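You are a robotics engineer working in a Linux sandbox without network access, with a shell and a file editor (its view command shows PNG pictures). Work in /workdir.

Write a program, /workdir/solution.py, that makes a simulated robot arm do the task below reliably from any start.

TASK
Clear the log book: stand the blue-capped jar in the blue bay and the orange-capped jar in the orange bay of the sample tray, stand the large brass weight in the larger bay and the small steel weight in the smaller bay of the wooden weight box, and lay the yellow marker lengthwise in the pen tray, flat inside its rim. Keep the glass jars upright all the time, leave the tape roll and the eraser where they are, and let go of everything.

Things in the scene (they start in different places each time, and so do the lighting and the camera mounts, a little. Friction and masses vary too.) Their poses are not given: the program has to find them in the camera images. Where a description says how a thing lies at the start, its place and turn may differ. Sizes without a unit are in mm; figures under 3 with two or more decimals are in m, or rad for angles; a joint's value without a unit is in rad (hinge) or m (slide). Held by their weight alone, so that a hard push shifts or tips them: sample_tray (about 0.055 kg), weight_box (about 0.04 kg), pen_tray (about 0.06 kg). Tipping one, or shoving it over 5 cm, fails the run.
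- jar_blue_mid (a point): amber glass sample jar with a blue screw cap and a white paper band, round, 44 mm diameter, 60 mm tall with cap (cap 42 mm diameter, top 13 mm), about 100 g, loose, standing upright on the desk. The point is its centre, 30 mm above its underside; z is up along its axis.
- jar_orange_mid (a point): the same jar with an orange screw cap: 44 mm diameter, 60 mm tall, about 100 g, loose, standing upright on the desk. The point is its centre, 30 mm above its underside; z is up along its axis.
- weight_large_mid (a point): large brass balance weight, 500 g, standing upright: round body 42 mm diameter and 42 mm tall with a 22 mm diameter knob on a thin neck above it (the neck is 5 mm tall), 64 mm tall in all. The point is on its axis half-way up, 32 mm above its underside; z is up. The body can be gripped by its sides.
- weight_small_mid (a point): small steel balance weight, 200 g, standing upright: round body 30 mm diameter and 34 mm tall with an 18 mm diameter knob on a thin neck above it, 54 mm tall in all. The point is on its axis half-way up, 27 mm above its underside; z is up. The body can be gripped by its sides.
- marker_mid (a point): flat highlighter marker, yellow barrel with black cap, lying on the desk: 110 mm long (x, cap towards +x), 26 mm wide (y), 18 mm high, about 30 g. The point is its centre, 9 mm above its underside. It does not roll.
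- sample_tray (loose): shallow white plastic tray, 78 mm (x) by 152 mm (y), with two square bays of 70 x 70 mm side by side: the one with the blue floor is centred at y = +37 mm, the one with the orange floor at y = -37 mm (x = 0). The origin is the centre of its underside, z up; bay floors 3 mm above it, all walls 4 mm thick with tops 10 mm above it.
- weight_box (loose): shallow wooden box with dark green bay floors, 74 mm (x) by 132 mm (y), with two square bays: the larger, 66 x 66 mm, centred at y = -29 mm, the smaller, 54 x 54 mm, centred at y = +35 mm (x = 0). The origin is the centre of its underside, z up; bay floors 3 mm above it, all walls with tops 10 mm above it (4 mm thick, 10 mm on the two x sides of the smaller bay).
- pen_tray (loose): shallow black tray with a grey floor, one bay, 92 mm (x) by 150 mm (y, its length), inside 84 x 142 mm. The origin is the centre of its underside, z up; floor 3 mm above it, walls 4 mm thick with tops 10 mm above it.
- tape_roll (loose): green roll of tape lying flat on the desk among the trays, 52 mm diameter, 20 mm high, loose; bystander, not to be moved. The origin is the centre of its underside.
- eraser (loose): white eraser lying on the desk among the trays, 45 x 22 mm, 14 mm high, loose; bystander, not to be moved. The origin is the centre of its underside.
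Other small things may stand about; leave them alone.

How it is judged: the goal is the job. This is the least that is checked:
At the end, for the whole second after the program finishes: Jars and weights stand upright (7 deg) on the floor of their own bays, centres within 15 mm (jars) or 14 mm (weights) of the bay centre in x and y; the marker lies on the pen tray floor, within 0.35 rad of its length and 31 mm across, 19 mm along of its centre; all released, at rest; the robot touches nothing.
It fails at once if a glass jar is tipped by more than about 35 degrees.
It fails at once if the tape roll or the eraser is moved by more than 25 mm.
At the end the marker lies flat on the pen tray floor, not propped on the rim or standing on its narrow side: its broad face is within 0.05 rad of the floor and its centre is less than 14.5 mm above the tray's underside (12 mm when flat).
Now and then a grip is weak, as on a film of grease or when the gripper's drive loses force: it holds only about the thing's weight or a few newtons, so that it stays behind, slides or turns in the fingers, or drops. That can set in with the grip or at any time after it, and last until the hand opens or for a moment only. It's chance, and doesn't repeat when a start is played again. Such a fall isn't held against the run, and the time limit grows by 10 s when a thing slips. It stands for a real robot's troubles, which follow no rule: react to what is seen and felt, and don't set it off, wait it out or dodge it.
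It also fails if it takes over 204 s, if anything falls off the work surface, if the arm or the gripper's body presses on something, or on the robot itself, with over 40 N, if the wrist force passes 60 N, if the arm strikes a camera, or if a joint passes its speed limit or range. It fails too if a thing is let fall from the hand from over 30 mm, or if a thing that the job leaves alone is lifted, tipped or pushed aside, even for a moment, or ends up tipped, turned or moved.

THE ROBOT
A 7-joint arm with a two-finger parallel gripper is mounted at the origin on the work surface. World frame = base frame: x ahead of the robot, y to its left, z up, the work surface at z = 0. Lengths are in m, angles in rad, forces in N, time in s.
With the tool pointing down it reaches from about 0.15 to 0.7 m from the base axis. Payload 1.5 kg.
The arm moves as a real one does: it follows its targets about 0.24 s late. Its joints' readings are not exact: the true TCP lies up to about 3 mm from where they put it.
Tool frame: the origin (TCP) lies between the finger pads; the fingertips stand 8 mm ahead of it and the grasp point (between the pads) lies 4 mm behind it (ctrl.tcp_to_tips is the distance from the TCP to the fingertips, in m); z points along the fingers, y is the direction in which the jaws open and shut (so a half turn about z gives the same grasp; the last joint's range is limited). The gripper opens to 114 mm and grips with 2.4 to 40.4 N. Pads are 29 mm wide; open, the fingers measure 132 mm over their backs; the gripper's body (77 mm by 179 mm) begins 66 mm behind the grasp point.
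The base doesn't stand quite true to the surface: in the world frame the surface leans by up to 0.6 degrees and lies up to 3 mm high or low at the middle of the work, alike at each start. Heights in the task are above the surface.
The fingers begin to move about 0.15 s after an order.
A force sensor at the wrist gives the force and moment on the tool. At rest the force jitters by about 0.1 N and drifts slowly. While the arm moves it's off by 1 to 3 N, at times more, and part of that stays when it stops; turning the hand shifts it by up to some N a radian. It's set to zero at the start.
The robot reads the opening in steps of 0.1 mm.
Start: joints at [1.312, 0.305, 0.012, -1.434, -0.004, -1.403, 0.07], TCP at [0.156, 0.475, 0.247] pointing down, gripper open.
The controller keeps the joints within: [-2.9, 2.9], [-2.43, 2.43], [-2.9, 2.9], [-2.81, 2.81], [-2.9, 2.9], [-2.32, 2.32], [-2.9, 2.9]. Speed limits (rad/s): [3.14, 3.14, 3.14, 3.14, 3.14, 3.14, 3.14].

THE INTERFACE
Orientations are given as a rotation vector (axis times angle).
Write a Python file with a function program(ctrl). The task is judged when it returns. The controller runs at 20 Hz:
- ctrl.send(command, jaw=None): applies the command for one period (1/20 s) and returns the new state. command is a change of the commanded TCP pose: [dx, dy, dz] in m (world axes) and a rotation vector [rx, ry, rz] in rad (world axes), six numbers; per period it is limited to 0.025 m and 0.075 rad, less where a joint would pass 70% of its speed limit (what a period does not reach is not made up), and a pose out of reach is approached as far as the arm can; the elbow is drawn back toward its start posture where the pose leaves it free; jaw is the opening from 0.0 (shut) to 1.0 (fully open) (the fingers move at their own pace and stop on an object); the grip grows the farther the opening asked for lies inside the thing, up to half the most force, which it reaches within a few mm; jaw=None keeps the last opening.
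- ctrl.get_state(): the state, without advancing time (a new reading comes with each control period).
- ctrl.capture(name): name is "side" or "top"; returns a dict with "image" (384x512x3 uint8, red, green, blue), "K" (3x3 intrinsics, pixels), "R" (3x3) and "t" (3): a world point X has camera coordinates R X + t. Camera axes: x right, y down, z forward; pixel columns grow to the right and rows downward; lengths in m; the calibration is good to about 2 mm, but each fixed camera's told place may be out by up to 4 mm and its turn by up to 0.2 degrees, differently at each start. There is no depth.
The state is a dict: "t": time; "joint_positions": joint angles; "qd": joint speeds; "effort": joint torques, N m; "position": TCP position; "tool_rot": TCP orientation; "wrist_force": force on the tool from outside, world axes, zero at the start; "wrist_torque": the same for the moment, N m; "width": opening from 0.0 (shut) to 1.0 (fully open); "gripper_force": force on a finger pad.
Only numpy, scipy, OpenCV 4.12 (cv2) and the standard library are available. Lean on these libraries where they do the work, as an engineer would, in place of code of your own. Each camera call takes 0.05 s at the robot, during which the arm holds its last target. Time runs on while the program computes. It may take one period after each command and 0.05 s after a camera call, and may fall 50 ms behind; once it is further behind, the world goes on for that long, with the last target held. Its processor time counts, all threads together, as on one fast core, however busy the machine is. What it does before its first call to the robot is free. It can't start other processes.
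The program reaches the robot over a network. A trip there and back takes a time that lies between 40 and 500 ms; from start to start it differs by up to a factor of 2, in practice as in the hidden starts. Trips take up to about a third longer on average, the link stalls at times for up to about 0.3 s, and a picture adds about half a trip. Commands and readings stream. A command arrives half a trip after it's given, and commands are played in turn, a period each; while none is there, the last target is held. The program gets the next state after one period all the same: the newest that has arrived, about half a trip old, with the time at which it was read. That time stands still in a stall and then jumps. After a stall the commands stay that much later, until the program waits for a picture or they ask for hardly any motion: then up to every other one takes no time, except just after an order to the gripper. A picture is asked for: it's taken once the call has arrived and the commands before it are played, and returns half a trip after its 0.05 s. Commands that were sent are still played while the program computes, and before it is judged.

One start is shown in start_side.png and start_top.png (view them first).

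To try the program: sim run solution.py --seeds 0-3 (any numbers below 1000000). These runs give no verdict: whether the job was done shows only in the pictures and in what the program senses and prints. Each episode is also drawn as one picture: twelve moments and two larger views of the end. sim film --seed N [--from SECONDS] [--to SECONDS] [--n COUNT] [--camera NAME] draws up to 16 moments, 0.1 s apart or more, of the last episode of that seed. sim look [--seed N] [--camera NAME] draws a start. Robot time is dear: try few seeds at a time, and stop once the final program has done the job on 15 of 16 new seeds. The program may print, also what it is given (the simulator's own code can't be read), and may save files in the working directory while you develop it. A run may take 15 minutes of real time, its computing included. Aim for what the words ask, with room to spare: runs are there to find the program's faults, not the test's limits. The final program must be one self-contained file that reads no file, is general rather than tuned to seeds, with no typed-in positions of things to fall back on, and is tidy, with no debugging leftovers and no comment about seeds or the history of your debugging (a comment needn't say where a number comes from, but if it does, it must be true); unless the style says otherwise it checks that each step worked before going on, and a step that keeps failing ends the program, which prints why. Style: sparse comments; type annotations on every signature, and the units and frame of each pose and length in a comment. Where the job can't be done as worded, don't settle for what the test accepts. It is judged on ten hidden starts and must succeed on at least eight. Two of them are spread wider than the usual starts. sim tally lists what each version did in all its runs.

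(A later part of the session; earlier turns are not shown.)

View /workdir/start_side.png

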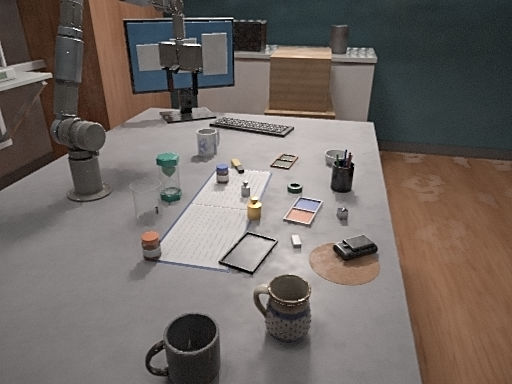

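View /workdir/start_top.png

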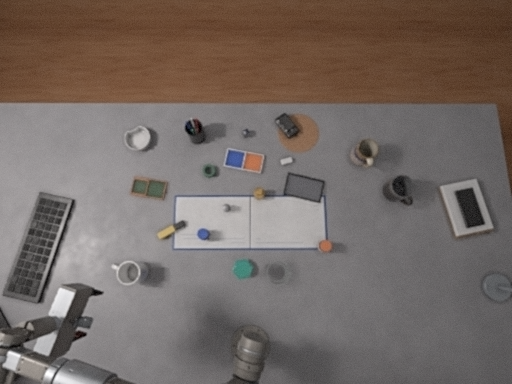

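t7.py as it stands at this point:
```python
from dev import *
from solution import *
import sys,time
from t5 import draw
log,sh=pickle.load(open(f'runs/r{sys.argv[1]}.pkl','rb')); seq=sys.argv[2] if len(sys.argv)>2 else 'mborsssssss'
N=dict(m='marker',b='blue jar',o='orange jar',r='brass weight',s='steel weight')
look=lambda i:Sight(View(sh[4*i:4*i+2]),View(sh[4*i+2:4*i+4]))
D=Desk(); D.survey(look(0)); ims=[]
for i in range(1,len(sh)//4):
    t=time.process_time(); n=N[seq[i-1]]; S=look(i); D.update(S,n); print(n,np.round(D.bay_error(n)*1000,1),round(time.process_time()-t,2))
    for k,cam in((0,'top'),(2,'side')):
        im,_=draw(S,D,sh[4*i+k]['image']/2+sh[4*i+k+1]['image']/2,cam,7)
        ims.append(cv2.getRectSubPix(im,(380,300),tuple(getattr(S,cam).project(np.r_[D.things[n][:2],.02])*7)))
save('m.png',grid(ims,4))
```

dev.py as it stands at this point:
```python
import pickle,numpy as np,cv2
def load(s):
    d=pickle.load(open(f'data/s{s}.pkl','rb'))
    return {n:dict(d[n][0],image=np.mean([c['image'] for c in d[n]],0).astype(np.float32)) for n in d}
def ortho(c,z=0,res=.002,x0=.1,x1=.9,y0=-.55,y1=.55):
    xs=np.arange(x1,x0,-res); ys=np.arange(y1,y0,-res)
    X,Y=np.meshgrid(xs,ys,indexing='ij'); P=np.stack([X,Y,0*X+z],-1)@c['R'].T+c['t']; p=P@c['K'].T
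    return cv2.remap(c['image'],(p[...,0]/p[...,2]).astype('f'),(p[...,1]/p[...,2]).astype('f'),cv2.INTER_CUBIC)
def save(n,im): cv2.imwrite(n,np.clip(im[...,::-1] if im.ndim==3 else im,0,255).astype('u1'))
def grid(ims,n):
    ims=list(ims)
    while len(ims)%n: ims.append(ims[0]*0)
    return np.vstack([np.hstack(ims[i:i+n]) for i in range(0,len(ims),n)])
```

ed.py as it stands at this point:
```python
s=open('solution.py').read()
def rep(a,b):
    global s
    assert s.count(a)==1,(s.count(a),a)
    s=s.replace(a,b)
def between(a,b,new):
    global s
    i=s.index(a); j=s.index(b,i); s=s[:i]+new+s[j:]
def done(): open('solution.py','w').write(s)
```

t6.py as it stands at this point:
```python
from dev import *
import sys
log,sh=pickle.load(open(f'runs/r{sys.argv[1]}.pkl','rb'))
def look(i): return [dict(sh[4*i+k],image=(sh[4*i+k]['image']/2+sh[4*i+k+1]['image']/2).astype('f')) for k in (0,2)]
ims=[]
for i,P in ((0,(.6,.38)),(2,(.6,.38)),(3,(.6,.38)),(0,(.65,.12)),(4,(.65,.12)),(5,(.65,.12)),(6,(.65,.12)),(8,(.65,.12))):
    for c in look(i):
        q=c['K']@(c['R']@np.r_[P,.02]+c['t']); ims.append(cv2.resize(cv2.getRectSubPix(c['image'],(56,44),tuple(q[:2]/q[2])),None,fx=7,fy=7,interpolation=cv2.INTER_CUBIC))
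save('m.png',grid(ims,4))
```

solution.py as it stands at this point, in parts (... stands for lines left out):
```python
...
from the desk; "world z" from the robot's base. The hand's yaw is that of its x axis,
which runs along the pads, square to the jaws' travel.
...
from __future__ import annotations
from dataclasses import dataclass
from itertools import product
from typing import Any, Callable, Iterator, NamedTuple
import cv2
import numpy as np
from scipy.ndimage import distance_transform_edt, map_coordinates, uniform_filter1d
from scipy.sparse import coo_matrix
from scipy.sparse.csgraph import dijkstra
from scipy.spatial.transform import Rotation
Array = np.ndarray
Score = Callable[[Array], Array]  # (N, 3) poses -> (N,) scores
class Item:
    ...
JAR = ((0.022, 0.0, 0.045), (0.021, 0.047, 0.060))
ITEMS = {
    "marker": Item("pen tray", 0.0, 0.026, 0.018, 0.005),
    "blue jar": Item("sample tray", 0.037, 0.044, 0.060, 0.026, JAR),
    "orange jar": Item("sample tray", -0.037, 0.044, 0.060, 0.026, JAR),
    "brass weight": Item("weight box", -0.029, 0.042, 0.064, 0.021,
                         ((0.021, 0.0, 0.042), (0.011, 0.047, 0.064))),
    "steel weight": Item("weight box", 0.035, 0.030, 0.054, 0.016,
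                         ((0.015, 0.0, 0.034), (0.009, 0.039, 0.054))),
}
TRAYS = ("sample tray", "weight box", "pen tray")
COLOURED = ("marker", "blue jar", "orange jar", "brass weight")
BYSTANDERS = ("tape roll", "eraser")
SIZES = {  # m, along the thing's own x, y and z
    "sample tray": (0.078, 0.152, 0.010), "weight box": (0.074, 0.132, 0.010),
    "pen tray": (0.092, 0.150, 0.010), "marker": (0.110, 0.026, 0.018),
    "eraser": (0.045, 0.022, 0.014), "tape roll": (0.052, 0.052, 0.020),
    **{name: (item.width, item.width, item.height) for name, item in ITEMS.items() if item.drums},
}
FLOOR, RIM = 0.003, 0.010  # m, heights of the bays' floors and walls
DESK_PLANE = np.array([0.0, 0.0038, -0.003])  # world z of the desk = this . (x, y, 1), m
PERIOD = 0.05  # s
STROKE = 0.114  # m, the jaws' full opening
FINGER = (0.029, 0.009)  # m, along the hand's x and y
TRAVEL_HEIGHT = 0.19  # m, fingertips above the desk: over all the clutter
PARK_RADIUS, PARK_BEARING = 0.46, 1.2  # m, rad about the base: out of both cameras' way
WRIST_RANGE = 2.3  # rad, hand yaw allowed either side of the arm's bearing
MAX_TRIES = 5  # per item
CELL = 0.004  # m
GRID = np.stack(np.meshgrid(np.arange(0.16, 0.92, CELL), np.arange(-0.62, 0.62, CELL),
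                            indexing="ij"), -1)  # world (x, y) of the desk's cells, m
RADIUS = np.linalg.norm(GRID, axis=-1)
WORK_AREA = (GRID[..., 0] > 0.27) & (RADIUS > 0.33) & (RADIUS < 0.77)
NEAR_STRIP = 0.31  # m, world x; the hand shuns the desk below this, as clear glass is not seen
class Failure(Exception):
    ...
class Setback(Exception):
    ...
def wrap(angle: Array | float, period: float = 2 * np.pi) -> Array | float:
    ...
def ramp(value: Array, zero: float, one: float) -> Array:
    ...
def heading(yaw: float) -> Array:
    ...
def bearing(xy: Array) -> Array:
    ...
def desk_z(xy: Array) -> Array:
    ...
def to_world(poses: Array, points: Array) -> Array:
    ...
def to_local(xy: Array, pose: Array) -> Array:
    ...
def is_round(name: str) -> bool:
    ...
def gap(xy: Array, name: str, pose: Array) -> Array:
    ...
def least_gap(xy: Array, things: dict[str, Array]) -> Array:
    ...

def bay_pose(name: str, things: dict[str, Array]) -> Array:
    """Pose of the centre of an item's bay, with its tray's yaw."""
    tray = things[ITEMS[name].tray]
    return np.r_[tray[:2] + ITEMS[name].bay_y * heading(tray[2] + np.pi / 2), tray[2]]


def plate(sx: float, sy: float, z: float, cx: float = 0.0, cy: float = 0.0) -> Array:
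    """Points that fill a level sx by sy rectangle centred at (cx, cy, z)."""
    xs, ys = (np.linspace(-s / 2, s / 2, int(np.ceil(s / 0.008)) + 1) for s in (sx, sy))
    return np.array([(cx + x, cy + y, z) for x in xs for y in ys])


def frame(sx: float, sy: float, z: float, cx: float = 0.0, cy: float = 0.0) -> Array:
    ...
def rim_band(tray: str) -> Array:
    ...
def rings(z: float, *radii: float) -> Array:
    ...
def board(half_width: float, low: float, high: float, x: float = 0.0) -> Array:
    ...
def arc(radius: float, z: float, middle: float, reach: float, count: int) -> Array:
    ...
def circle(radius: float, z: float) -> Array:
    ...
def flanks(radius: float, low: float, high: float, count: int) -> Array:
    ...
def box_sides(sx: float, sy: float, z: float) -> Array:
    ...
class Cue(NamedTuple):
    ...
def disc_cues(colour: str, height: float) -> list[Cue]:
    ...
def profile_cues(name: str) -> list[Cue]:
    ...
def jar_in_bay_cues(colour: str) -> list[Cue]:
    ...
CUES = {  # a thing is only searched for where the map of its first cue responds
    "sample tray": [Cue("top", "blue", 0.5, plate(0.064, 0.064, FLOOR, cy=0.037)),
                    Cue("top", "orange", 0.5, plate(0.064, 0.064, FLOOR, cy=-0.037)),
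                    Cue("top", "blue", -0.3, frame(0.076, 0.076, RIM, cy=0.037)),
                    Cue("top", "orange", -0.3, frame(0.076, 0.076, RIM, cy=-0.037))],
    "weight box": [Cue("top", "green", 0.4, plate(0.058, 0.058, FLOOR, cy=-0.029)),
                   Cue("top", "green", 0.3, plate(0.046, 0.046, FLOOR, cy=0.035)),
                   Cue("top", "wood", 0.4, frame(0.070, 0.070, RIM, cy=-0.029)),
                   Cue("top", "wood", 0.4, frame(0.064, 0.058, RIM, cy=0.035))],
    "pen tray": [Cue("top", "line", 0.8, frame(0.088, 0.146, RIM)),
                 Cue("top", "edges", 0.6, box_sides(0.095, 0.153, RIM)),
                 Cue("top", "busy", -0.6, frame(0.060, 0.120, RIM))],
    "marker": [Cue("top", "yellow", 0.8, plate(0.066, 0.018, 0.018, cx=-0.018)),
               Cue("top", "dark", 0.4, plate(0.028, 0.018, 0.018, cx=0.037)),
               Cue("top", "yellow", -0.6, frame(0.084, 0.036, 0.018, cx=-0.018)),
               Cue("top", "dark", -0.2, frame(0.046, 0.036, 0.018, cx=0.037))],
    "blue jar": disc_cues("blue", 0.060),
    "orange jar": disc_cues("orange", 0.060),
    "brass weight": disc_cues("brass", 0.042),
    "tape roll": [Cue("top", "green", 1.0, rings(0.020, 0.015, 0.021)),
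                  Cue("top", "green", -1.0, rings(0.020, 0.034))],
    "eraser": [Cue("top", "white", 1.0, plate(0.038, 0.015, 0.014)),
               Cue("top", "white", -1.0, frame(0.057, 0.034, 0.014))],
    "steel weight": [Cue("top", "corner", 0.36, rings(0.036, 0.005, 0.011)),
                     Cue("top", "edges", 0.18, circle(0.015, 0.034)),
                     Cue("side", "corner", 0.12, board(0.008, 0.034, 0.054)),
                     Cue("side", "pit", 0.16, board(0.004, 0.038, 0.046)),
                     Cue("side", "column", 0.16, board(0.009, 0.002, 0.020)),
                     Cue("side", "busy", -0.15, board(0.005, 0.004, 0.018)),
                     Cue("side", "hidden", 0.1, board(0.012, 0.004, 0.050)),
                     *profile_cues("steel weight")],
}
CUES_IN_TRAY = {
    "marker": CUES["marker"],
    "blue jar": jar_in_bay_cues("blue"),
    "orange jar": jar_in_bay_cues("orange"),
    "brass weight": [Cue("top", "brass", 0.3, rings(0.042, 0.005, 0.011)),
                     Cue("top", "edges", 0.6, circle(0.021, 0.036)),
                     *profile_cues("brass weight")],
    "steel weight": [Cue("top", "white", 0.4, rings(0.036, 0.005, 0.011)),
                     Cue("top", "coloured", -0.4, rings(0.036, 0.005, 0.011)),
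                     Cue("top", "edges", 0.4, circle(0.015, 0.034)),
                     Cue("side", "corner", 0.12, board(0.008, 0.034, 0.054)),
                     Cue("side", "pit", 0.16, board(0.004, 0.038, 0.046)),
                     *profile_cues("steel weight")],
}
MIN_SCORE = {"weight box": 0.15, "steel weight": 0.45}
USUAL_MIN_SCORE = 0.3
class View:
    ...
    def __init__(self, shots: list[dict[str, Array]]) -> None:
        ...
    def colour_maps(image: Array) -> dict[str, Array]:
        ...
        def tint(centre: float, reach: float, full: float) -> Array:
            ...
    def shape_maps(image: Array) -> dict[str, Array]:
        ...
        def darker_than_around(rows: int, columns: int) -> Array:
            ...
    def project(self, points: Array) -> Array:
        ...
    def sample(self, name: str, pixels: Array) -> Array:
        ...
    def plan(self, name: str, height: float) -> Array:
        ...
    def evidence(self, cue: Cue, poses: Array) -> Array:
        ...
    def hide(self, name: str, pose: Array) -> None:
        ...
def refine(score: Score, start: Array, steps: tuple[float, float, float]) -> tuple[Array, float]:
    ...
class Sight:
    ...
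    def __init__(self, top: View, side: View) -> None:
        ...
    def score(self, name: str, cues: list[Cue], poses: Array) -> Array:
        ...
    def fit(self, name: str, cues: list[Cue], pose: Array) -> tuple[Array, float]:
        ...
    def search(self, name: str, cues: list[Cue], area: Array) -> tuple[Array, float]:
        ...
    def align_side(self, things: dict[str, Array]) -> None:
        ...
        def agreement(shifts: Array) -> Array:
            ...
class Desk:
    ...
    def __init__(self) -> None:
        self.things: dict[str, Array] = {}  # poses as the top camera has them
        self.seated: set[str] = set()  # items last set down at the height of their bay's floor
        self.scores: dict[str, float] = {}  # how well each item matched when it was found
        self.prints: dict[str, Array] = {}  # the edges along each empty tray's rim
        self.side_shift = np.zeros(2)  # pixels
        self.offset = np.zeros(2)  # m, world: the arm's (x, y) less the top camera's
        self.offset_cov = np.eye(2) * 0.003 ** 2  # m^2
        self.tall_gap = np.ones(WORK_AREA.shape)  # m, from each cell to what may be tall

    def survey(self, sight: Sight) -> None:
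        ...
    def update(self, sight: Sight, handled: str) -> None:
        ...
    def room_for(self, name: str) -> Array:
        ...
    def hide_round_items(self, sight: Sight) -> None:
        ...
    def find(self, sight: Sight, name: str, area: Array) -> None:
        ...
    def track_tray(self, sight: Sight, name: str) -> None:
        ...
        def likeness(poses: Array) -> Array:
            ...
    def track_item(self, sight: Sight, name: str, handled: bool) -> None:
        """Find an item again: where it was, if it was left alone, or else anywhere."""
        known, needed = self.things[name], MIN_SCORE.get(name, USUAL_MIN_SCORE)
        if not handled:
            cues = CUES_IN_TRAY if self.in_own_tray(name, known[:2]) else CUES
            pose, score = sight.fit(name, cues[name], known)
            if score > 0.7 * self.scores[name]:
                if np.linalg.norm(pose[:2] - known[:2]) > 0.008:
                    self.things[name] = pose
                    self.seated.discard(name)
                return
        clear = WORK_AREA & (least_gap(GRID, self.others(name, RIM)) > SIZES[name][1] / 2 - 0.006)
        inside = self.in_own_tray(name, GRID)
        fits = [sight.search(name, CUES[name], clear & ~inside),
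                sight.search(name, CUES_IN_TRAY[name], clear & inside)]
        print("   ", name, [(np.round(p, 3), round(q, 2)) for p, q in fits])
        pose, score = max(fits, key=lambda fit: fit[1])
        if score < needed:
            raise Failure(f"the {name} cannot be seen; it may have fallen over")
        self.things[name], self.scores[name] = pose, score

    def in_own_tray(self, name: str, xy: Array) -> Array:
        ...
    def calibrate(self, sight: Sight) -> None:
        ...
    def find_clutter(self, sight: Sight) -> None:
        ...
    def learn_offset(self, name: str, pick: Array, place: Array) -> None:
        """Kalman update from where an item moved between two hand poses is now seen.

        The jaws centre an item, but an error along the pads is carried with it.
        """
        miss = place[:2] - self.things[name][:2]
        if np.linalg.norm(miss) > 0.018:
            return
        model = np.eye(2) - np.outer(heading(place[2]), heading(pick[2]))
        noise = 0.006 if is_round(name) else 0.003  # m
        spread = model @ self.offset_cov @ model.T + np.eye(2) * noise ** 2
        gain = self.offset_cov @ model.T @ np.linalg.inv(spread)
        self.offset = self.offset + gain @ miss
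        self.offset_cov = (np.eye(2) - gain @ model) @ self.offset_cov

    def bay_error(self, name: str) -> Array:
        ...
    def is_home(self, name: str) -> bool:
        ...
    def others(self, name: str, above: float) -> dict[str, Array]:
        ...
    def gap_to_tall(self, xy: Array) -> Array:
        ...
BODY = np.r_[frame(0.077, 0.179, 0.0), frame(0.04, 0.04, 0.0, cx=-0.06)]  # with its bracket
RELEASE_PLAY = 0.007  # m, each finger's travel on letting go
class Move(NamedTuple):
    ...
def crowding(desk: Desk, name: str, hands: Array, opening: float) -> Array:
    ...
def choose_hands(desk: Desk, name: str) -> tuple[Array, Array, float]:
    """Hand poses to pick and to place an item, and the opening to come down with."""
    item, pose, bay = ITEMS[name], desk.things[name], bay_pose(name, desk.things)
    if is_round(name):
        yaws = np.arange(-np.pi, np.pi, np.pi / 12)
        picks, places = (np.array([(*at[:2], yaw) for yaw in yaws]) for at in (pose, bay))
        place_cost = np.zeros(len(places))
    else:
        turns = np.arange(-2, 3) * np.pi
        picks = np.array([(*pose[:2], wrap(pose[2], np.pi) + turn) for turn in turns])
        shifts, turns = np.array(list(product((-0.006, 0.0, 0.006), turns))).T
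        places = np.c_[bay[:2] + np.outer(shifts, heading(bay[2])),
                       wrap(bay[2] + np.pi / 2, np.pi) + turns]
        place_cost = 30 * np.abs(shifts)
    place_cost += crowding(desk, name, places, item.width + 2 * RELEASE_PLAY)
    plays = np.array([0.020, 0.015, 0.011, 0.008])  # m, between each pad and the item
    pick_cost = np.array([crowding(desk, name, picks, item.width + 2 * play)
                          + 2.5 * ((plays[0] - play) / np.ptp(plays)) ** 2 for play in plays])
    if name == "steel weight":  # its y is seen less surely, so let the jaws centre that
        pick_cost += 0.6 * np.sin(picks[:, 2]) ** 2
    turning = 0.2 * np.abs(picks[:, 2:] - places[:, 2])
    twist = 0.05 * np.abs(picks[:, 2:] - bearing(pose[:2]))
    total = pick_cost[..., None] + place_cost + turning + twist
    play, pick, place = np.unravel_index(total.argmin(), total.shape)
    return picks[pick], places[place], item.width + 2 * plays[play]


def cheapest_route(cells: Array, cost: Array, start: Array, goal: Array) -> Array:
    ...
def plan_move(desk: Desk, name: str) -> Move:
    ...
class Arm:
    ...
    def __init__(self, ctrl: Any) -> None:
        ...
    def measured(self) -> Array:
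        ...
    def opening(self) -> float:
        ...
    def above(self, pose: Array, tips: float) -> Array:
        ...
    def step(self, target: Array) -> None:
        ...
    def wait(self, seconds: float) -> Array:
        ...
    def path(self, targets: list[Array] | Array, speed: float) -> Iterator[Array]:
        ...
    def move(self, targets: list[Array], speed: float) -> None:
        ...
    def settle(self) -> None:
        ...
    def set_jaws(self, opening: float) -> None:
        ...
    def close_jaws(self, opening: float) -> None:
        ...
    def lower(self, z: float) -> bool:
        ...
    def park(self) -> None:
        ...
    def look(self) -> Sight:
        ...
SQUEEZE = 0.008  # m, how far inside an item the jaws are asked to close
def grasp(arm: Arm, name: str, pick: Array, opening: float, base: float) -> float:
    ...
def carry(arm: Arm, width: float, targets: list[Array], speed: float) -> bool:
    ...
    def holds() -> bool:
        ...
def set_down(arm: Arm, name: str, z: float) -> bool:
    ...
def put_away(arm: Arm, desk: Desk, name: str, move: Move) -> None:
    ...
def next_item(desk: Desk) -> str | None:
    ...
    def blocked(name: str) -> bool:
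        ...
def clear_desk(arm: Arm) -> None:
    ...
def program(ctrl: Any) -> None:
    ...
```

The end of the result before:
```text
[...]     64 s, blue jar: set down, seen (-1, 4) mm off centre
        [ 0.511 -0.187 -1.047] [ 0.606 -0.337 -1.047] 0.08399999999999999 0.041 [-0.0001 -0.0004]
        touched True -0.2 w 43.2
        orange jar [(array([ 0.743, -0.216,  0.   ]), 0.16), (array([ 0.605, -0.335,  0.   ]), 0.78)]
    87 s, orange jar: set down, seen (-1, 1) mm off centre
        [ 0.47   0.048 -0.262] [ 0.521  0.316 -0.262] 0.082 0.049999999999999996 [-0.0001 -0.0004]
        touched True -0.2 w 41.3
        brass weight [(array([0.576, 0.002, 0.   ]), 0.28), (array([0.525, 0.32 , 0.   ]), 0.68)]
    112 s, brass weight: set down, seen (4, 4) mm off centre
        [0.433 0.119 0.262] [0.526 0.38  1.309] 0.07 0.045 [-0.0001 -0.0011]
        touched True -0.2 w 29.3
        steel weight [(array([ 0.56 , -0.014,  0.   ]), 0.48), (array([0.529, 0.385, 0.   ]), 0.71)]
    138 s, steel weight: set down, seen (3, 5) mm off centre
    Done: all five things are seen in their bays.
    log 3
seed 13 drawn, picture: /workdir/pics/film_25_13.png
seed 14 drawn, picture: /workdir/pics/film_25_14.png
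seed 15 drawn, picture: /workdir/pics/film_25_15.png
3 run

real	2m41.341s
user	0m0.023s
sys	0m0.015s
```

```bash
cd /workdir; export OMP_NUM_THREADS=1; for r in 1 2 3; do python3 t7.py $r >/dev/null; cp m.png m$r.png; done; python3 -c "
from dev import *
save('m.png',np.vstack([cv2.imread(f'm{r}.png')[:,:,::-1][:600] for r in (1,2,3)]))
from solution import *
R=[]
for s in range(20):
    d=pickle.load(open(f'data/s{s}.pkl','rb')); S=Sight(View(d['top']),View(d['side'])); D=Desk(); D.survey(S)
    g=np.mean([c['image'] for c in d['top']],0).astype('f')[...,1]; S.top.maps['ridge']=-cv2.Laplacian(cv2.GaussianBlur(g,(0,0),.8),cv2.CV_32F)/(cv2.GaussianBlur(g,(0,0),2))
    r=[]
    for n,c in (('sample tray',[Cue('top','ridge',1,frame(.074,.074,.008,cy=y)) for y in(-.037,.037)]),('weight box',[Cue('top','ridge',1,frame(.07,.07,.008,cy=-.029))]),('pen tray',[Cue('top','ridge',-1,frame(.088,.146,.008))]),
        ('blue jar',[Cue('top','edges',1,circle(.021,.06))]),('orange jar',[Cue('top','edges',1,circle(.021,.06))]),('brass weight',[Cue('top','edges',1,circle(.021,.036))])):
        r+=list((S.fit(n,c,D.things[n])[0]-D.things[n])[:2]*1000)
    R.append(r)
np.set_printoptions(linewidth=200,suppress=True);print(np.round(R,1)); print(np.median(R,0).round(1))
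"
```

View /workdir/m.png

```text
[[  0.2   0.3   5.    2.5   0.2  -0.3  -6.5  -0.8  -1.2   2.8  -6.    1.5]
 [  0.8   0.    7.    2.    0.2  -0.3  -4.7  -2.    0.   -1.8   1.2   2. ]
 [  0.2   0.3  -7.8   6.    0.5   0.   -1.3  -1.    3.3   3.8   1.3   4.5]
 [  1.2   1.   -9.5   5.5   0.5   0.   -1.   -1.8   3.5   1.5  -1.5  -2.5]
 [  0.7   0.5   4.2   2.3   0.5   0.8   1.8   1.5   1.3   0.8   2.    1. ]
 [  0.8   0.3  11.5  -4.7   0.   -0.3  -5.5  -0.5  -4.3  -1.   -2.2   1. ]
 [  0.2   0.5   0.5  -1.5   0.8  -0.3   1.    2.3   0.5  -1.    0.5  -0.5]
 [  0.8   1.   11.5   3.3   0.5  -0.5  -1.5   0.5  -5.2  -3.    1.2  -2.3]
 [  0.2   0.    2.2   3.5   0.5  -0.3  -1.5  -0.8   0.5   1.    0.2  -1.8]
 [  0.8   0.5   5.5   2.8   0.2  -0.3  -0.8   0.    4.    2.    0.7  -2.5]
 [  0.2   0.5   5.5   3.8   0.5  -0.5  -1.5   0.    3.5   2.5  -0.7  -0.3]
 [  1.    0.3  10.2   1.8   0.8   0.3  -1.    0.3   1.8   4.8   1.    1.3]
 [  0.5   0.2   7.3   1.    0.5  -0.5  -3.2  -1.3   4.5   5.2   5.   -2.3]
 [  0.8   0.8  -9.2   5.5   0.5  -0.3  -3.5   1.5   3.2   1.8  -0.3   0.8]
 [  0.    1.   11.5   4.   -1.   -4.   -1.    1.   -2.2  -4.8  -1.2  -1.8]
 [  0.8   0.    8.  -11.5   0.2  -0.3  -1.7   1.8  -4.    0.8  -2.5   0. ]
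 [  0.7   1.5   7.8   1.    0.7  -0.2  -2.3  -3.3   4.    4.8  -4.    0.3]
 [  0.   -0.2  -9.   -0.3   0.5   0.   -1.5  -2.3  -1.3   3.8   2.    1.5]
 [  1.2   1.    5.5   4.2   0.8  -0.3  -1.   -0.5   3.5   1.8   2.3   3. ]
 [  0.5   0.8  11.5   3.7   0.5  -1.3  -6.8   0.5  -1.5  -0.5   2.    4.5]]
[ 0.7  0.5  5.5  2.6  0.5 -0.3 -1.5 -0.3  0.9  1.6  0.6  0.5]
```

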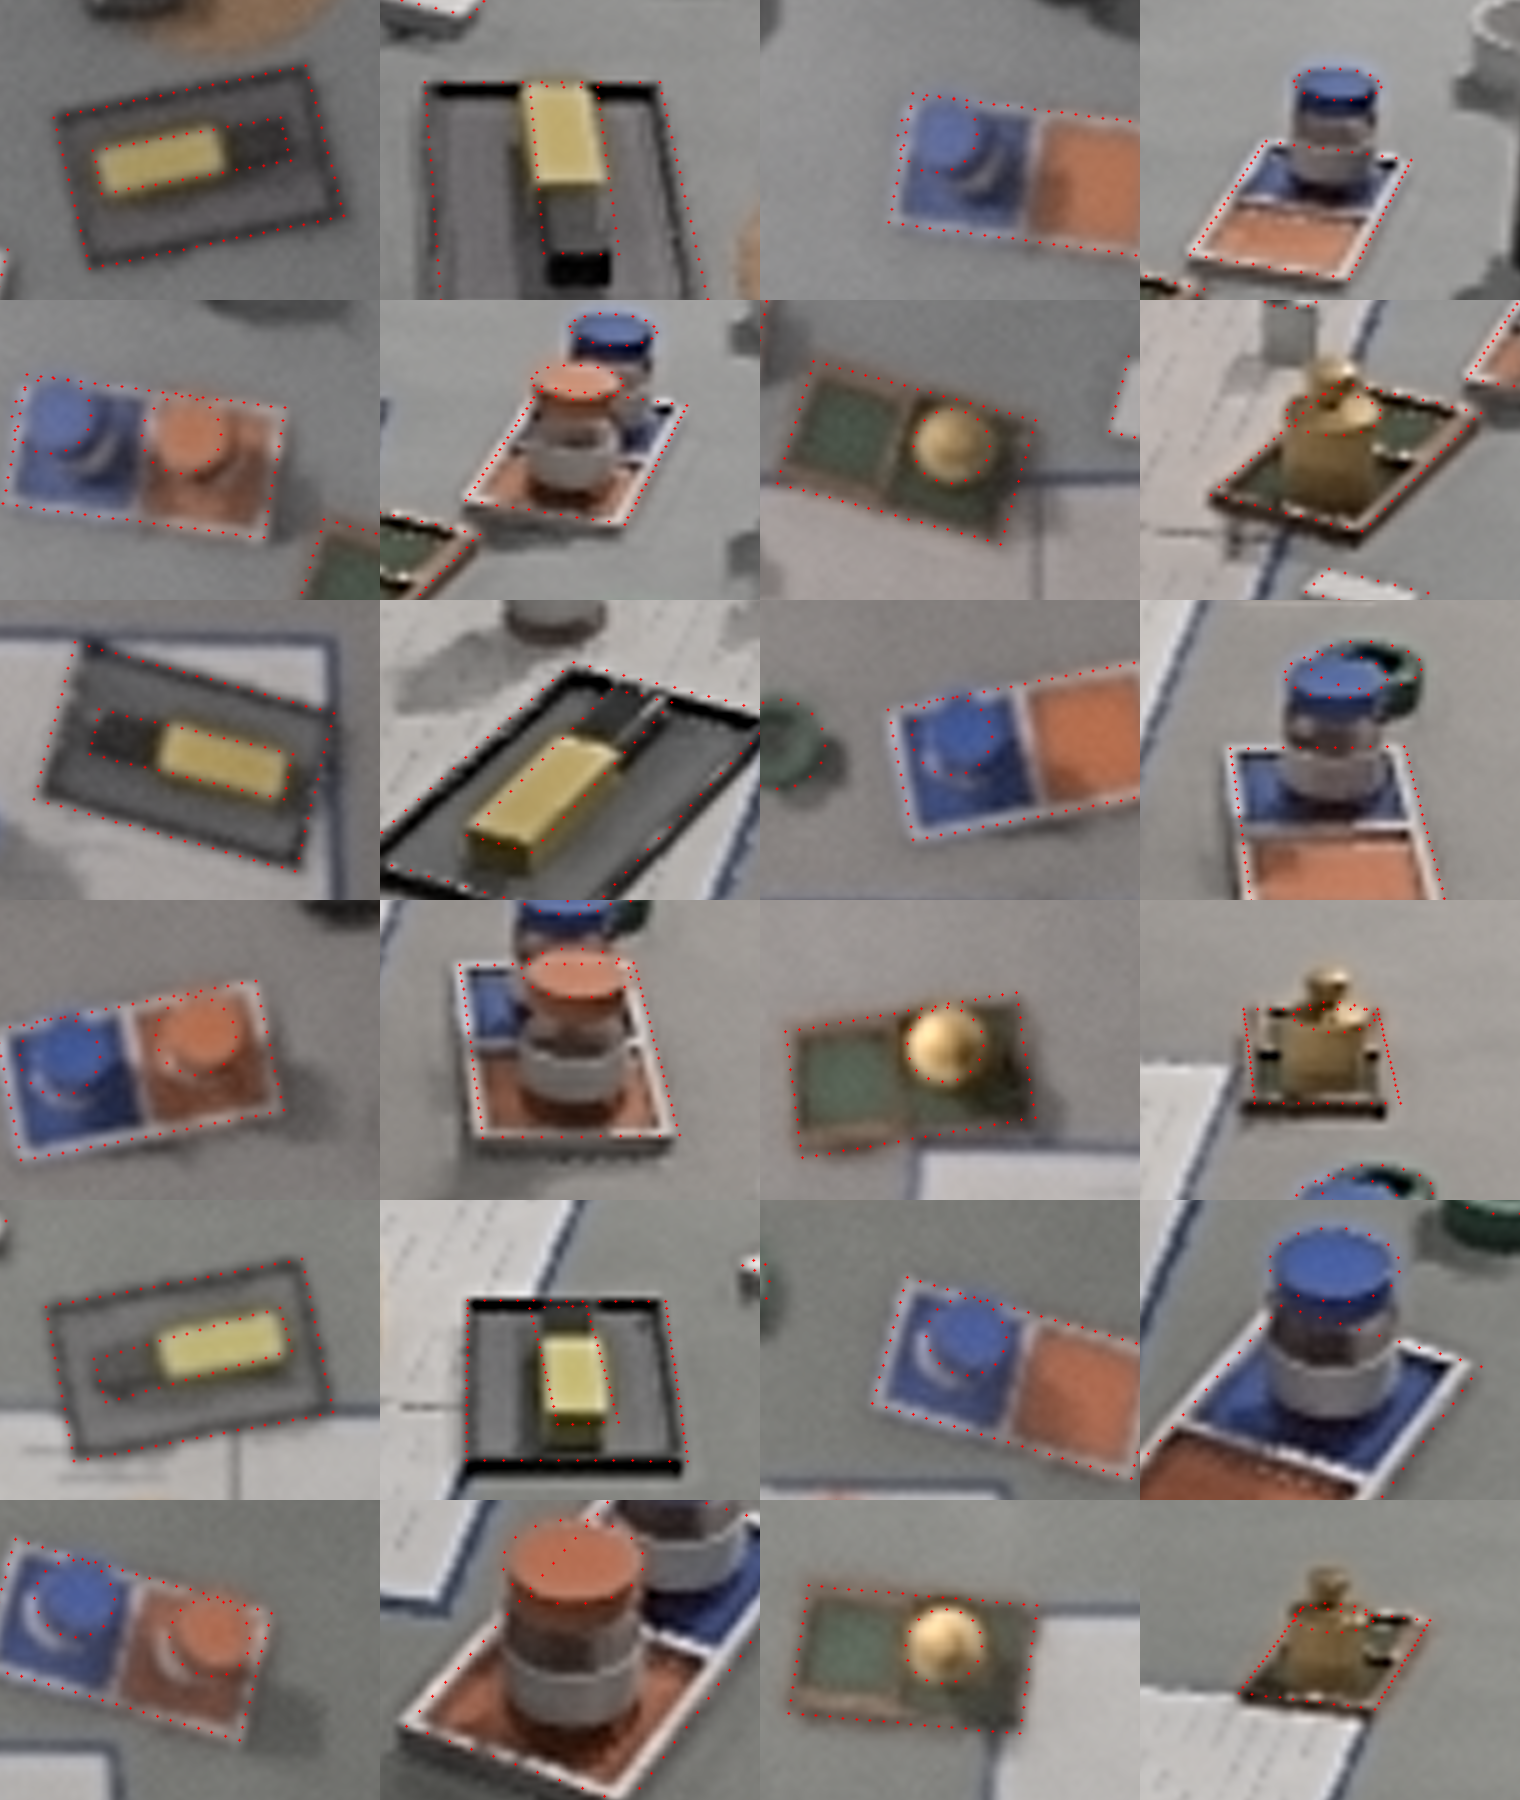

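```bash
cd /workdir; python3 - <<'E'
from ed import *
rep('np.eye(2) * 0.003 ** 2  # m^2','np.diag((0.003, 0.0045)) ** 2  # m^2')
rep('noise = 0.006 if','noise = 0.0045 if')
rep('''        """Kalman update from where an item moved between two hand poses is now seen.

        The jaws centre an item, but an error along the pads is carried with it.
        """
''','''        """Kalman update from where an item moved between two hand poses is now seen."""
''')
rep('model = np.eye(2) - np.outer(heading(place[2]), heading(pick[2]))','model = miss_per_offset(pick, place)')
rep('''def plate(''','''def miss_per_offset(pick: Array, place: Array) -> Array:
    """The 2x2 map from an aiming error, alike at both hand poses, to where an item ends up.

    The jaws centre an item, but the error along the pads is carried with it.
    """
    return np.eye(2) - np.outer(heading(place[2]), heading(pick[2]))


def plate(''')
rep('''    total = pick_cost[..., None] + place_cost + turning + twist
''','''    models = np.array([[miss_per_offset(pick, place) for place in places] for pick in picks])
    scatter = np.einsum("abij,jk,abik->ab", models, desk.offset_cov, models) / 0.005 ** 2
    total = pick_cost[..., None] + place_cost + turning + twist + scatter
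''')
rep('''        if not handled:
            cues = CUES_IN_TRAY if self.in_own_tray(name, known[:2]) else CUES
''','''        in_tray = self.in_own_tray(name, known[:2])
        if not handled and (in_tray or name in COLOURED):  # bare steel is easily mistaken
            cues = CUES_IN_TRAY if in_tray else CUES
''')
done()
E
cat > tl.py <<'E'
import pickle,sys,numpy as np
log,sh=pickle.load(open(f'runs/r{sys.argv[1]}.pkl','rb')); a,b,k=float(sys.argv[2]),float(sys.argv[3]),int(sys.argv[4])
for c,j,s in log[::k]:
    if a<=s['t']<=b: print(f"{s['t']:.2f}",(c[[0,1,2]]*20000).round().astype(int),round(j*114,1),(s['position']*1000).round(1),f"w{s['width']*114:.1f} g{s['gripper_force']:.1f}",s['wrist_force'].round(1))
E
python3 tl.py 3 0 40 8; cat solution.py hook.py > dbg.py;  time sim run dbg.py --seeds 20-23
```

```text
0.00 [0 0 0] 114.0 [152.6 474.6 244.5] w114.0 g0.0 [0. 0. 0.]
0.30 [0 0 0] 114.0 [152.6 474.6 244.5] w114.0 g0.0 [ 0.  -0.1 -0. ]
0.70 [0 0 0] 114.0 [152.6 474.6 244.5] w114.0 g0.0 [ 0.  -0.4 -0.1]
4.67 [ 177 -149  -32] 66.0 [152.6 474.6 244.5] w114.0 g0.0 [-0.3 -0.   0. ]
5.07 [ 265 -224  -48] 66.0 [169.8 463.  243.7] w84.1 g0.0 [-0.5  0.1  1. ]
5.47 [ 211 -178 -110] 66.0 [256.2 393.3 228.8] w66.0 g0.0 [-1.1  0.5  1.3]
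5.88 [   0    0 -201] 66.0 [359.5 305.7 210.8] w66.0 g0.0 [ 0.4 -0.  -0.5]
6.28 [0 0 0] 66.0 [419.6 252.9 144.1] w66.0 g0.0 [ 0.6 -0.3  0.9]
6.67 [0 0 0] 66.0 [423.7 248.7  99.2] w66.0 g0.0 [-0.1  0.  -0. ]
7.08 [0 0 0] 66.0 [422.7 250.   93.3] w66.0 g0.0 [ 0.1 -0.1  0.7]
7.48 [0 0 0] 66.0 [422.6 249.6  91.9] w66.0 g0.0 [-0.   0.   0.7]
7.88 [-6 -1 -1] 66.0 [422.7 249.5  91.9] w66.0 g0.0 [ 0.1 -0.1  0.4]
8.28 [0 0 0] 66.0 [422.4 249.6  92.8] w66.0 g0.0 [-0.3 -0.   0.7]
8.68 [  0   0 -11] 66.0 [420.4 249.4  92.6] w66.0 g0.0 [-0.   0.2  0.2]
9.07 [  0   0 -50] 66.0 [420.  249.4  92.3] w66.0 g0.0 [-0.1 -0.   0.4]
9.47 [  0   0 -50] 66.0 [420.4 249.7  84.9] w66.0 g0.0 [-0.1  0.   0.1]
9.88 [  0   0 -50] 66.0 [420.  249.4  64. ] w66.0 g0.0 [ 0.2 -0.   0.2]
10.28 [  0   0 -21] 66.0 [420.  249.4  44. ] w66.0 g0.0 [-0.3 -0.1  0.5]
10.68 [0 0 0] 66.0 [419.9 249.4  26.3] w66.0 g0.0 [-0.  -0.1 -0. ]
11.07 [0 0 0] 66.0 [420.  249.4  20.9] w66.0 g0.0 [-0.4  0.3  0.4]
11.47 [  0   0 -16] 66.0 [420.  249.4  20.6] w66.0 g0.0 [ 0.  -0.2  0.6]
11.87 [  0   0 -11] 66.0 [420.  249.4  19. ] w66.0 g0.0 [ 0.  -0.3  0.5]
12.26 [0 0 0] 66.0 [420.  249.4  15.1] w66.0 g0.0 [-0.1 -0.   0.6]
12.68 [0 0 0] 66.0 [420.  249.4  12.8] w66.0 g0.0 [-0.2  0.1  0.6]
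13.07 [0 0 0] 66.0 [420.  249.4  12.5] w66.0 g0.0 [ 0.1 -0.1  0.5]
13.47 [0 0 0] 66.0 [419.9 249.3  12.5] w66.0 g0.0 [-0.  -0.   0.6]
13.87 [0 0 0] 66.0 [419.9 249.3  12.4] w66.0 g0.0 [-0.3 -0.1  0.6]
14.28 [0 0 0] 66.0 [419.9 249.3  12.3] w66.0 g0.0 [-0.1 -0.1  0.7]
14.68 [0 0 0] 66.0 [419.9 249.3  12.3] w66.0 g0.0 [-0.2 -0.1  0.4]
15.07 [0 0 0] 66.0 [419.9 249.3  12.2] w66.0 g0.0 [ 0.1 -0.2  0.4]
15.46 [0 0 0] 66.0 [419.9 249.3  12.2] w66.0 g0.0 [ 0.1 -0.1  0.4]
15.88 [0 0 0] 66.0 [419.8 249.3  12.2] w66.0 g0.0 [-0.2 -0.2  0.1]
16.27 [0 0 0] 66.0 [419.8 249.3  12.1] w66.0 g0.0 [ 0.2 -0.3  0.5]
16.68 [0 0 0] 66.0 [419.9 249.3  12.4] w66.0 g0.0 [-0.2 -0.2  0.4]
17.07 [0 0 0] 66.0 [420.  249.4  12.6] w66.0 g0.0 [ 0.1 -0.2  0.4]
17.48 [0 0 0] 66.0 [420.  249.4  12.5] w66.0 g0.0 [ 0.1 -0.5  0.4]
17.88 [0 0 0] 66.0 [420.  249.4  12.5] w66.0 g0.0 [-0.1 -0.2  0.7]
18.27 [0 0 0] 66.0 [419.8 249.3  12.4] w66.0 g0.0 [-0.1 -0.1  0.6]
18.68 [0 0 0] 66.0 [419.9 249.3  12.4] w66.0 g0.0 [0.1 0.1 0.6]
19.07 [0 0 0] 66.0 [420.  249.4  12.6] w66.0 g0.0 [-0.2 -0.2  0.6]
19.47 [0 0 0] 66.0 [420.  249.4  12.7] w66.0 g0.0 [-0.2 -0.2  0.3]
19.88 [0 0 0] 66.0 [420.  249.4  12.7] w66.0 g0.0 [-0.2  0.2  0.4]
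20.27 [0 0 0] 66.0 [420.  249.4  12.7] w66.0 g0.0 [-0.2  0.4  0.5]
20.67 [0 0 0] 66.0 [420.  249.4  12.7] w66.0 g0.0 [-0.4 -0.1  0.6]
21.07 [0 0 0] 66.0 [420.  249.4  12.7] w66.0 g0.0 [-0.1  0.   0.3]
21.48 [0 0 0] 66.0 [420.  249.4  12.7] w66.0 g0.0 [-0.1  0.1  0.4]
21.88 [0 0 0] 66.0 [420.  249.4  12.7] w66.0 g0.0 [-0.1  0.2  0.5]
22.27 [0 0 0] 66.0 [420.  249.4  12.6] w66.0 g0.0 [-0.  -0.4  0.5]
22.68 [0 0 0] 66.0 [419.9 249.4  12.6] w66.0 g0.0 [-0.3 -0.1  0.5]
23.07 [0 0 0] 66.0 [419.9 249.4  12.6] w66.0 g0.0 [-0.3 -0.   0.4]
23.48 [0 0 0] 18.0 [419.9 249.4  12.6] w66.0 g0.0 [-0.2 -0.3  0.5]
23.88 [0 0 0] 18.0 [419.9 249.4  12.6] w53.8 g0.0 [-0.1  0.1  0.4]
24.27 [0 0 0] 18.0 [420.  249.4  12.6] w25.8 g20.2 [-0.4  0.2  0.7]
24.68 [ 0  0 40] 18.0 [420.  249.4  12.6] w25.8 g20.2 [-0.2  0.4  0.5]
25.06 [ 0  0 42] 18.0 [417.9 248.1  13.5] w25.8 g20.2 [-0.1  0.2  0.1]
25.48 [0 0 0] 18.0 [419.8 249.5  34.1] w25.8 g20.2 [ 0.5 -0.1  0.4]
25.88 [ 20 -20   0] 18.0 [420.  249.4  45.1] w25.8 g20.2 [-0.2 -0.   0. ]
26.27 [ 95 -59   0] 18.0 [420.2 249.3  46.2] w25.8 g20.2 [0.  0.1 0.3]
26.68 [110 -49   0] 18.0 [435.3 232.4  48.6] w25.8 g20.2 [-0.3 -0.3 -0.1]
27.07 [109 -50   0] 18.0 [474.8 213.5  48.2] w25.8 g20.2 [-1.2  0.7  0.8]
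27.47 [ 44 -96   0] 18.0 [517.1 192.4  48.1] w25.8 g20.2 [-1.   0.3 -0.5]
27.88 [  36 -115    0] 18.0 [558.1 171.6  46.2] w25.8 g20.2 [-0.1 -0.5  0.1]
28.27 [   0 -130    0] 18.0 [573.5 129.4  46. ] w25.8 g20.2 [ 0.3  0.5 -0.3]
28.68 [ -4 -35   0] 18.0 [584.6  82.   45.8] w25.8 g20.2 [-0.7  1.   0.7]
29.07 [0 0 0] 18.0 [585.9  37.6  43.2] w25.8 g20.2 [-0.7 -0.6  0.1]
29.46 [0 0 0] 18.0 [583.1  32.2  45.1] w25.8 g20.2 [-0.3  0.   0. ]
29.88 [  0   0 -11] 18.0 [582.9  31.2  45.5] w25.8 g20.2 [-0.1 -0.1  0.5]
30.27 [ 0  0 -4] 18.0 [584.1  29.7  44.8] w25.8 g20.2 [-0.2  0.4  0.5]
30.68 [ 0  0 -8] 18.0 [583.4  29.7  40.4] w25.8 g20.2 [-0.5 -0.   0.2]
31.07 [  0   0 -11] 18.0 [583.2  30.1  36.7] w25.8 g20.2 [0.  0.5 0. ]
31.48 [  0   0 -10] 18.0 [583.2  30.1  33.1] w25.8 g20.2 [-0.5 -0.   0.1]
31.88 [ 0  0 -9] 18.0 [583.2  30.1  29.4] w25.8 g20.2 [-0.3  0.   0.3]
32.27 [ 0  0 -9] 18.0 [583.2  30.1  25.6] w25.8 g20.2 [-0.2  0.   0.4]
32.67 [ 0  0 -9] 18.0 [583.2  30.1  21.9] w25.8 g20.2 [-0.3  0.1  0.1]
33.07 [ 0  0 -9] 18.0 [583.2  30.1  18.2] w25.8 g20.2 [-0.3  0.3  0.6]
33.48 [0 0 0] 18.0 [583.3  30.1  14.9] w25.8 g20.2 [-0.6  0.7  3.9]
33.88 [0 0 0] 40.0 [583.3  30.1  14.8] w25.8 g20.2 [-3.4  0.7 11.1]
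34.27 [0 0 0] 40.0 [583.3  30.1  13.9] w27.6 g0.0 [-0.7 -0.1 -0.4]
34.67 [ 0  0 53] 40.0 [582.7  30.2  14. ] w40.0 g0.0 [-0.2  0.1 -0.2]
35.08 [  0   0 120] 40.0 [582.6  30.1  18.4] w40.0 g0.0 [-0.3  0.1  0.3]
35.48 [ 0  0 21] 40.0 [583.4  29.9  50.4] w40.0 g0.0 [0.5 0.2 0.3]
35.88 [  0   0 194] 40.0 [583.4  30.4  85. ] w40.0 g0.0 [0.1 0.5 0.6]
36.27 [-196  188   93] 40.0 [582.8  30.1 105.2] w40.0 g0.0 [-0.6 -0.1  0. ]
36.67 [-252  242   19] 40.0 [565.8  45.4 178.2] w40.0 g0.0 [-0.9 -0.8  1. ]
37.08 [-252  242   19] 40.0 [481.6 131.9 207.9] w40.0 g0.0 [0.4 0.8 1.7]
37.47 [-252  242   19] 40.0 [382.8 229.5 216.2] w40.0 g0.0 [-0.4 -0.5  0.9]
37.88 [-84  80   6] 40.0 [279.9 328.2 223.1] w40.0 g0.0 [-0.2  0.5  0.6]
38.27 [0 0 0] 40.0 [193.3 406.6 230.5] w40.0 g0.0 [-0.5  0.3  1.9]
38.67 [0 0 0] 40.0 [168.7 427.7 229.3] w40.0 g0.0 [-0.7 -0.2  0.7]
seed 20: ran (135.1 s, 2.71 s of it while the program computed)
  peaks (forces smoothed over 0.04 s; joint_speed as a share of its limit): {'wrist_N': 12.03, 'joint_speed': 0.36}
  printed:
        [0.441 0.038 0.537] [ 0.611 -0.063  1.425] 0.066 0.032 [0.0009 0.0002]
        touched True -0.1 w 25.8
        marker [(array([ 0.728, -0.185,  3.156]), 0.33), (array([ 0.613, -0.065,  1.438]), 0.8)]
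        steel weight [(array([ 0.504, -0.204,  0.   ]), 0.73), (array([0.533, 0.219, 0.   ]), 0.31)]
    27 s, marker: set down, seen (-2, 2) mm off centre
        [0.576 0.188 1.309] [ 0.459 -0.355  1.309] 0.08399999999999999 0.041 [-0.0005  0.0014]
        touched True -0.3 w 43.2
        blue jar [(array([0., 0., 0.]), -inf), (array([ 0.46 , -0.353,  0.   ]), 0.73)]
        steel weight [(array([ 0.504, -0.205,  0.   ]), 0.74), (array([0.532, 0.219, 0.   ]), 0.27)]
    53 s, blue jar: set down, seen (1, 2) mm off centre
        [0.387 0.25  0.524] [ 0.459 -0.429  1.047] 0.08399999999999999 0.041 [-0.0005  0.0014]
        touched True -0.3 w 43.2
        orange jar [(array([ 0.736, -0.195,  0.   ]), 0.09), (array([ 0.46 , -0.429,  0.   ]), 0.7)]
        steel weight [(array([ 0.504, -0.205,  0.   ]), 0.74), (array([0.532, 0.221, 0.   ]), 0.29)]
    81 s, orange jar: set down, seen (1, -0) mm off centre
        [ 0.477 -0.075  1.309] [0.533 0.273 1.309] 0.082 0.049999999999999996 [-0.0006  0.0015]
        touched True -0.2 w 41.5
        brass weight [(array([ 0.758, -0.157,  0.   ]), 0.1), (array([0.535, 0.276, 0.   ]), 0.76)]
        steel weight [(array([ 0.504, -0.204,  0.   ]), 0.75), (array([0.527, 0.214, 0.   ]), 0.16)]
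    105 s, brass weight: set down, seen (3, 2) mm off centre
        [ 0.504 -0.204  0.524] [0.512 0.333 1.571] 0.07 0.045 [-0.0007  0.0015]
        touched True -0.7 w 29.3
        steel weight [(array([ 0.694, -0.222,  0.   ]), 0.44), (array([0.511, 0.338, 0.   ]), 0.8)]
    131 s, steel weight: set down, seen (0, 5) mm off centre
    Done: all five things are seen in their bays.
    log 5
seed 21: ran (119.73 s, 2.77 s of it while the program computed)
  peaks (forces smoothed over 0.04 s; joint_speed as a share of its limit): {'wrist_N': 11.36, 'joint_speed': 0.53}
  printed:
        [ 0.47  -0.233 -0.929] [ 0.631  0.053 -1.465] 0.066 0.078 [-0.0022 -0.0004]
        touched True 0.0 w 25.8
        marker [(array([0.478, 0.266, 0.844]), 0.21), (array([0.634, 0.056, 1.7  ]), 0.65)]
        steel weight [(array([ 0.538, -0.204,  0.   ]), 0.77), (array([ 0.57 , -0.279,  0.   ]), 0.25)]
    32 s, marker: set down, seen (4, 3) mm off centre
        [ 0.479 -0.106 -1.309] [ 0.594  0.3   -1.309] 0.08399999999999999 0.041 [-0.0043 -0.0014]
        touched True -0.1 w 43.3
        blue jar [(array([0., 0., 0.]), -inf), (array([0.595, 0.295, 0.   ]), 0.63)]
        steel weight [(array([ 0.538, -0.204,  0.   ]), 0.79), (array([ 0.57, -0.28,  0.  ]), 0.25)]
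    54 s, blue jar: set down, seen (2, -4) mm off centre
        [ 0.529 -0.008 -1.047] [ 0.575  0.228 -1.047] 0.08399999999999999 0.041 [-0.0043 -0.0014]
        touched True -0.1 w 43.2
        orange jar [(array([ 0.746, -0.212,  0.   ]), 0.12), (array([0.577, 0.232, 0.   ]), 0.72)]
        steel weight [(array([ 0.538, -0.204,  0.   ]), 0.8), (array([ 0.57 , -0.279,  0.   ]), 0.23)]
    73 s, orange jar: set down, seen (0, 4) mm off centre
        [0.465 0.246 1.571] [ 0.605 -0.381  1.571] 0.082 0.049999999999999996 [-0.0046 -0.0023]
        touched True -0.3 w 41.6
        brass weight [(array([ 0.747, -0.197,  0.   ]), 0.09), (array([ 0.602, -0.386,  0.   ]), 0.79)]
        steel weight [(array([ 0.538, -0.204,  0.   ]), 0.8), (array([ 0.57 , -0.279,  0.   ]), 0.26)]
    98 s, brass weight: set down, seen (-1, -5) mm off centre
        [ 0.538 -0.204 -0.524] [ 0.618 -0.319 -1.309] 0.07 0.045 [-0.0042 -0.0026]
        touched True -0.2 w 29.3
        steel weight [(array([ 0.638, -0.007,  0.   ]), 0.53), (array([ 0.616, -0.319,  0.   ]), 0.94)]
    117 s, steel weight: set down, seen (-2, -1) mm off centre
    Done: all five things are seen in their bays.
    log 4
seed 22: ran (157.55 s, 2.83 s of it while the program computed)
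  peaks (forces smoothed over 0.04 s; joint_speed as a share of its limit): {'wrist_N': 10.43, 'joint_speed': 0.41}
  printed:
        [0.45  0.157 1.8  ] [ 0.623 -0.01   1.3  ] 0.055999999999999994 0.078 [0.0005 0.0001]
    16 s, marker: poor grip, 26 mm wide with 5 N
        marker [(array([0.451, 0.157, 1.806]), 0.8), (array([0., 0., 0.]), -inf)]
        steel weight [(array([0.47 , 0.033, 0.   ]), 0.48), (array([ 0.69 , -0.214,  0.   ]), 0.31)]
        [0.451 0.157 1.806] [ 0.623 -0.01   1.3  ] 0.055999999999999994 0.078 [0.0005 0.0001]
        touched True -0.1 w 25.8
        marker [(array([ 0.762, -0.157,  3.813]), 0.4), (array([ 0.625, -0.01 ,  1.269]), 0.75)]
        steel weight [(array([0.471, 0.032, 0.   ]), 0.66), (array([ 0.685, -0.214,  0.   ]), 0.3)]
    52 s, marker: set down, seen (-2, -1) mm off centre
        [ 0.485 -0.067  1.309] [0.599 0.305 1.309] 0.08399999999999999 0.041 [-0.0004  0.0005]
        touched True -0.2 w 43.3
        blue jar [(array([0., 0., 0.]), -inf), (array([0.598, 0.307, 0.   ]), 0.71)]
        steel weight [(array([0.471, 0.032, 0.   ]), 0.72), (array([ 0.686, -0.218,  0.   ]), 0.3)]
    77 s, blue jar: set down, seen (-1, 2) mm off centre
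        [ 0.41  -0.109  0.524] [0.606 0.231 1.047] 0.08399999999999999 0.041 [-0.0002  0.0003]
        touched True -3.4 w 43.3
        orange jar [(array([ 0.745, -0.153,  0.   ]), 0.11), (array([0.606, 0.235, 0.   ]), 0.74)]
        steel weight [(array([0.471, 0.032, 0.   ]), 0.75), (array([ 0.686, -0.216,  0.   ]), 0.31)]
    102 s, orange jar: set down, seen (0, 4) mm off centre
        [0.516 0.143 1.047] [ 0.648 -0.292  1.047] 0.082 0.049999999999999996 [ 0.    -0.001]
        touched True -0.1 w 41.3
        brass weight [(array([ 0.763, -0.145,  0.   ]), 0.2), (array([ 0.649, -0.29 ,  0.   ]), 0.83)]
        steel weight [(array([0.471, 0.032, 0.   ]), 0.85), (array([ 0.686, -0.216,  0.   ]), 0.32)]
    128 s, brass weight: set down, seen (2, 1) mm off centre
        [0.471 0.032 0.262] [ 0.635 -0.229  0.262] 0.07 0.045 [-0.     -0.0009]
        touched True -0.2 w 29.3
        steel weight [(array([0.585, 0.218, 0.   ]), 0.47), (array([ 0.637, -0.232,  0.   ]), 0.8)]
    154 s, steel weight: set down, seen (1, -4) mm off centre
    Done: all five things are seen in their bays.
    log 7
seed 23: ran (136.66 s, 2.96 s of it while the program computed)
  peaks (forces smoothed over 0.04 s; joint_speed as a share of its limit): {'wrist_N': 7.62, 'joint_speed': 0.55}
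  printed:
        [0.514 0.27  1.394] [0.641 0.256 1.475] 0.066 0.032 [-0.0021 -0.0004]
        touched True -0.0 w 25.8
        marker [(array([ 0.611, -0.038, -0.081]), 0.29), (array([0.641, 0.256, 1.488]), 0.68)]
        steel weight [(array([0.455, 0.036, 0.   ]), 0.87), (array([ 0.665, -0.079,  0.   ]), 0.22)]
    36 s, marker: set down, seen (-1, -1) mm off centre
        [ 0.427 -0.133 -1.571] [ 0.541 -0.203 -1.571] 0.08399999999999999 0.041 [-0.0024 -0.0004]
        touched True -2.1 w 43.2
        blue jar [(array([0., 0., 0.]), -inf), (array([ 0.538, -0.199,  0.   ]), 0.82)]
        steel weight [(array([0.455, 0.036, 0.   ]), 0.87), (array([ 0.67 , -0.073,  0.   ]), 0.18)]
    58 s, blue jar: set down, seen (-4, 3) mm off centre
        [ 0.424 -0.062 -1.571] [ 0.524 -0.274 -1.571] 0.08399999999999999 0.041 [-0.0018 -0.0002]
        touched False -3.7 w 43.3
    83 s, orange jar: it was not felt to touch the bay's floor
        orange jar [(array([0., 0., 0.]), -inf), (array([ 0.52, -0.27,  0.  ]), 0.85)]
        steel weight [(array([0.454, 0.037, 0.   ]), 0.84), (array([ 0.665, -0.079,  0.   ]), 0.21)]
        [ 0.568 -0.038  0.785] [ 0.692 -0.021  0.785] 0.082 0.049999999999999996 [-0.0018 -0.0002]
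        touched True -0.1 w 41.3
        brass weight [(array([ 0.74, -0.2 ,  0.  ]), 0.16), (array([ 0.692, -0.022,  0.   ]), 0.64)]
        steel weight [(array([0.454, 0.037, 0.   ]), 0.84), (array([ 0.665, -0.079,  0.   ]), 0.32)]
    109 s, brass weight: set down, seen (0, -0) mm off centre
        [ 0.454  0.037 -0.524] [ 0.701  0.042 -1.047] 0.07 0.045 [-0.0018 -0.    ]
        touched True -0.1 w 29.3
        steel weight [(array([ 0.656, -0.163,  0.   ]), 0.48), (array([0.7  , 0.041, 0.   ]), 0.89)]
    134 s, steel weight: set down, seen (-1, -1) mm off centre
    Done: all five things are seen in their bays.
    log 6
seed 20 drawn, picture: /workdir/pics/film_29_20.png
seed 21 drawn, picture: /workdir/pics/film_29_21.png
seed 22 drawn, picture: /workdir/pics/film_29_22.png
seed 23 drawn, picture: /workdir/pics/film_29_23.png
4 run

real	3m13.108s
user	0m0.026s
sys	0m0.011s
```

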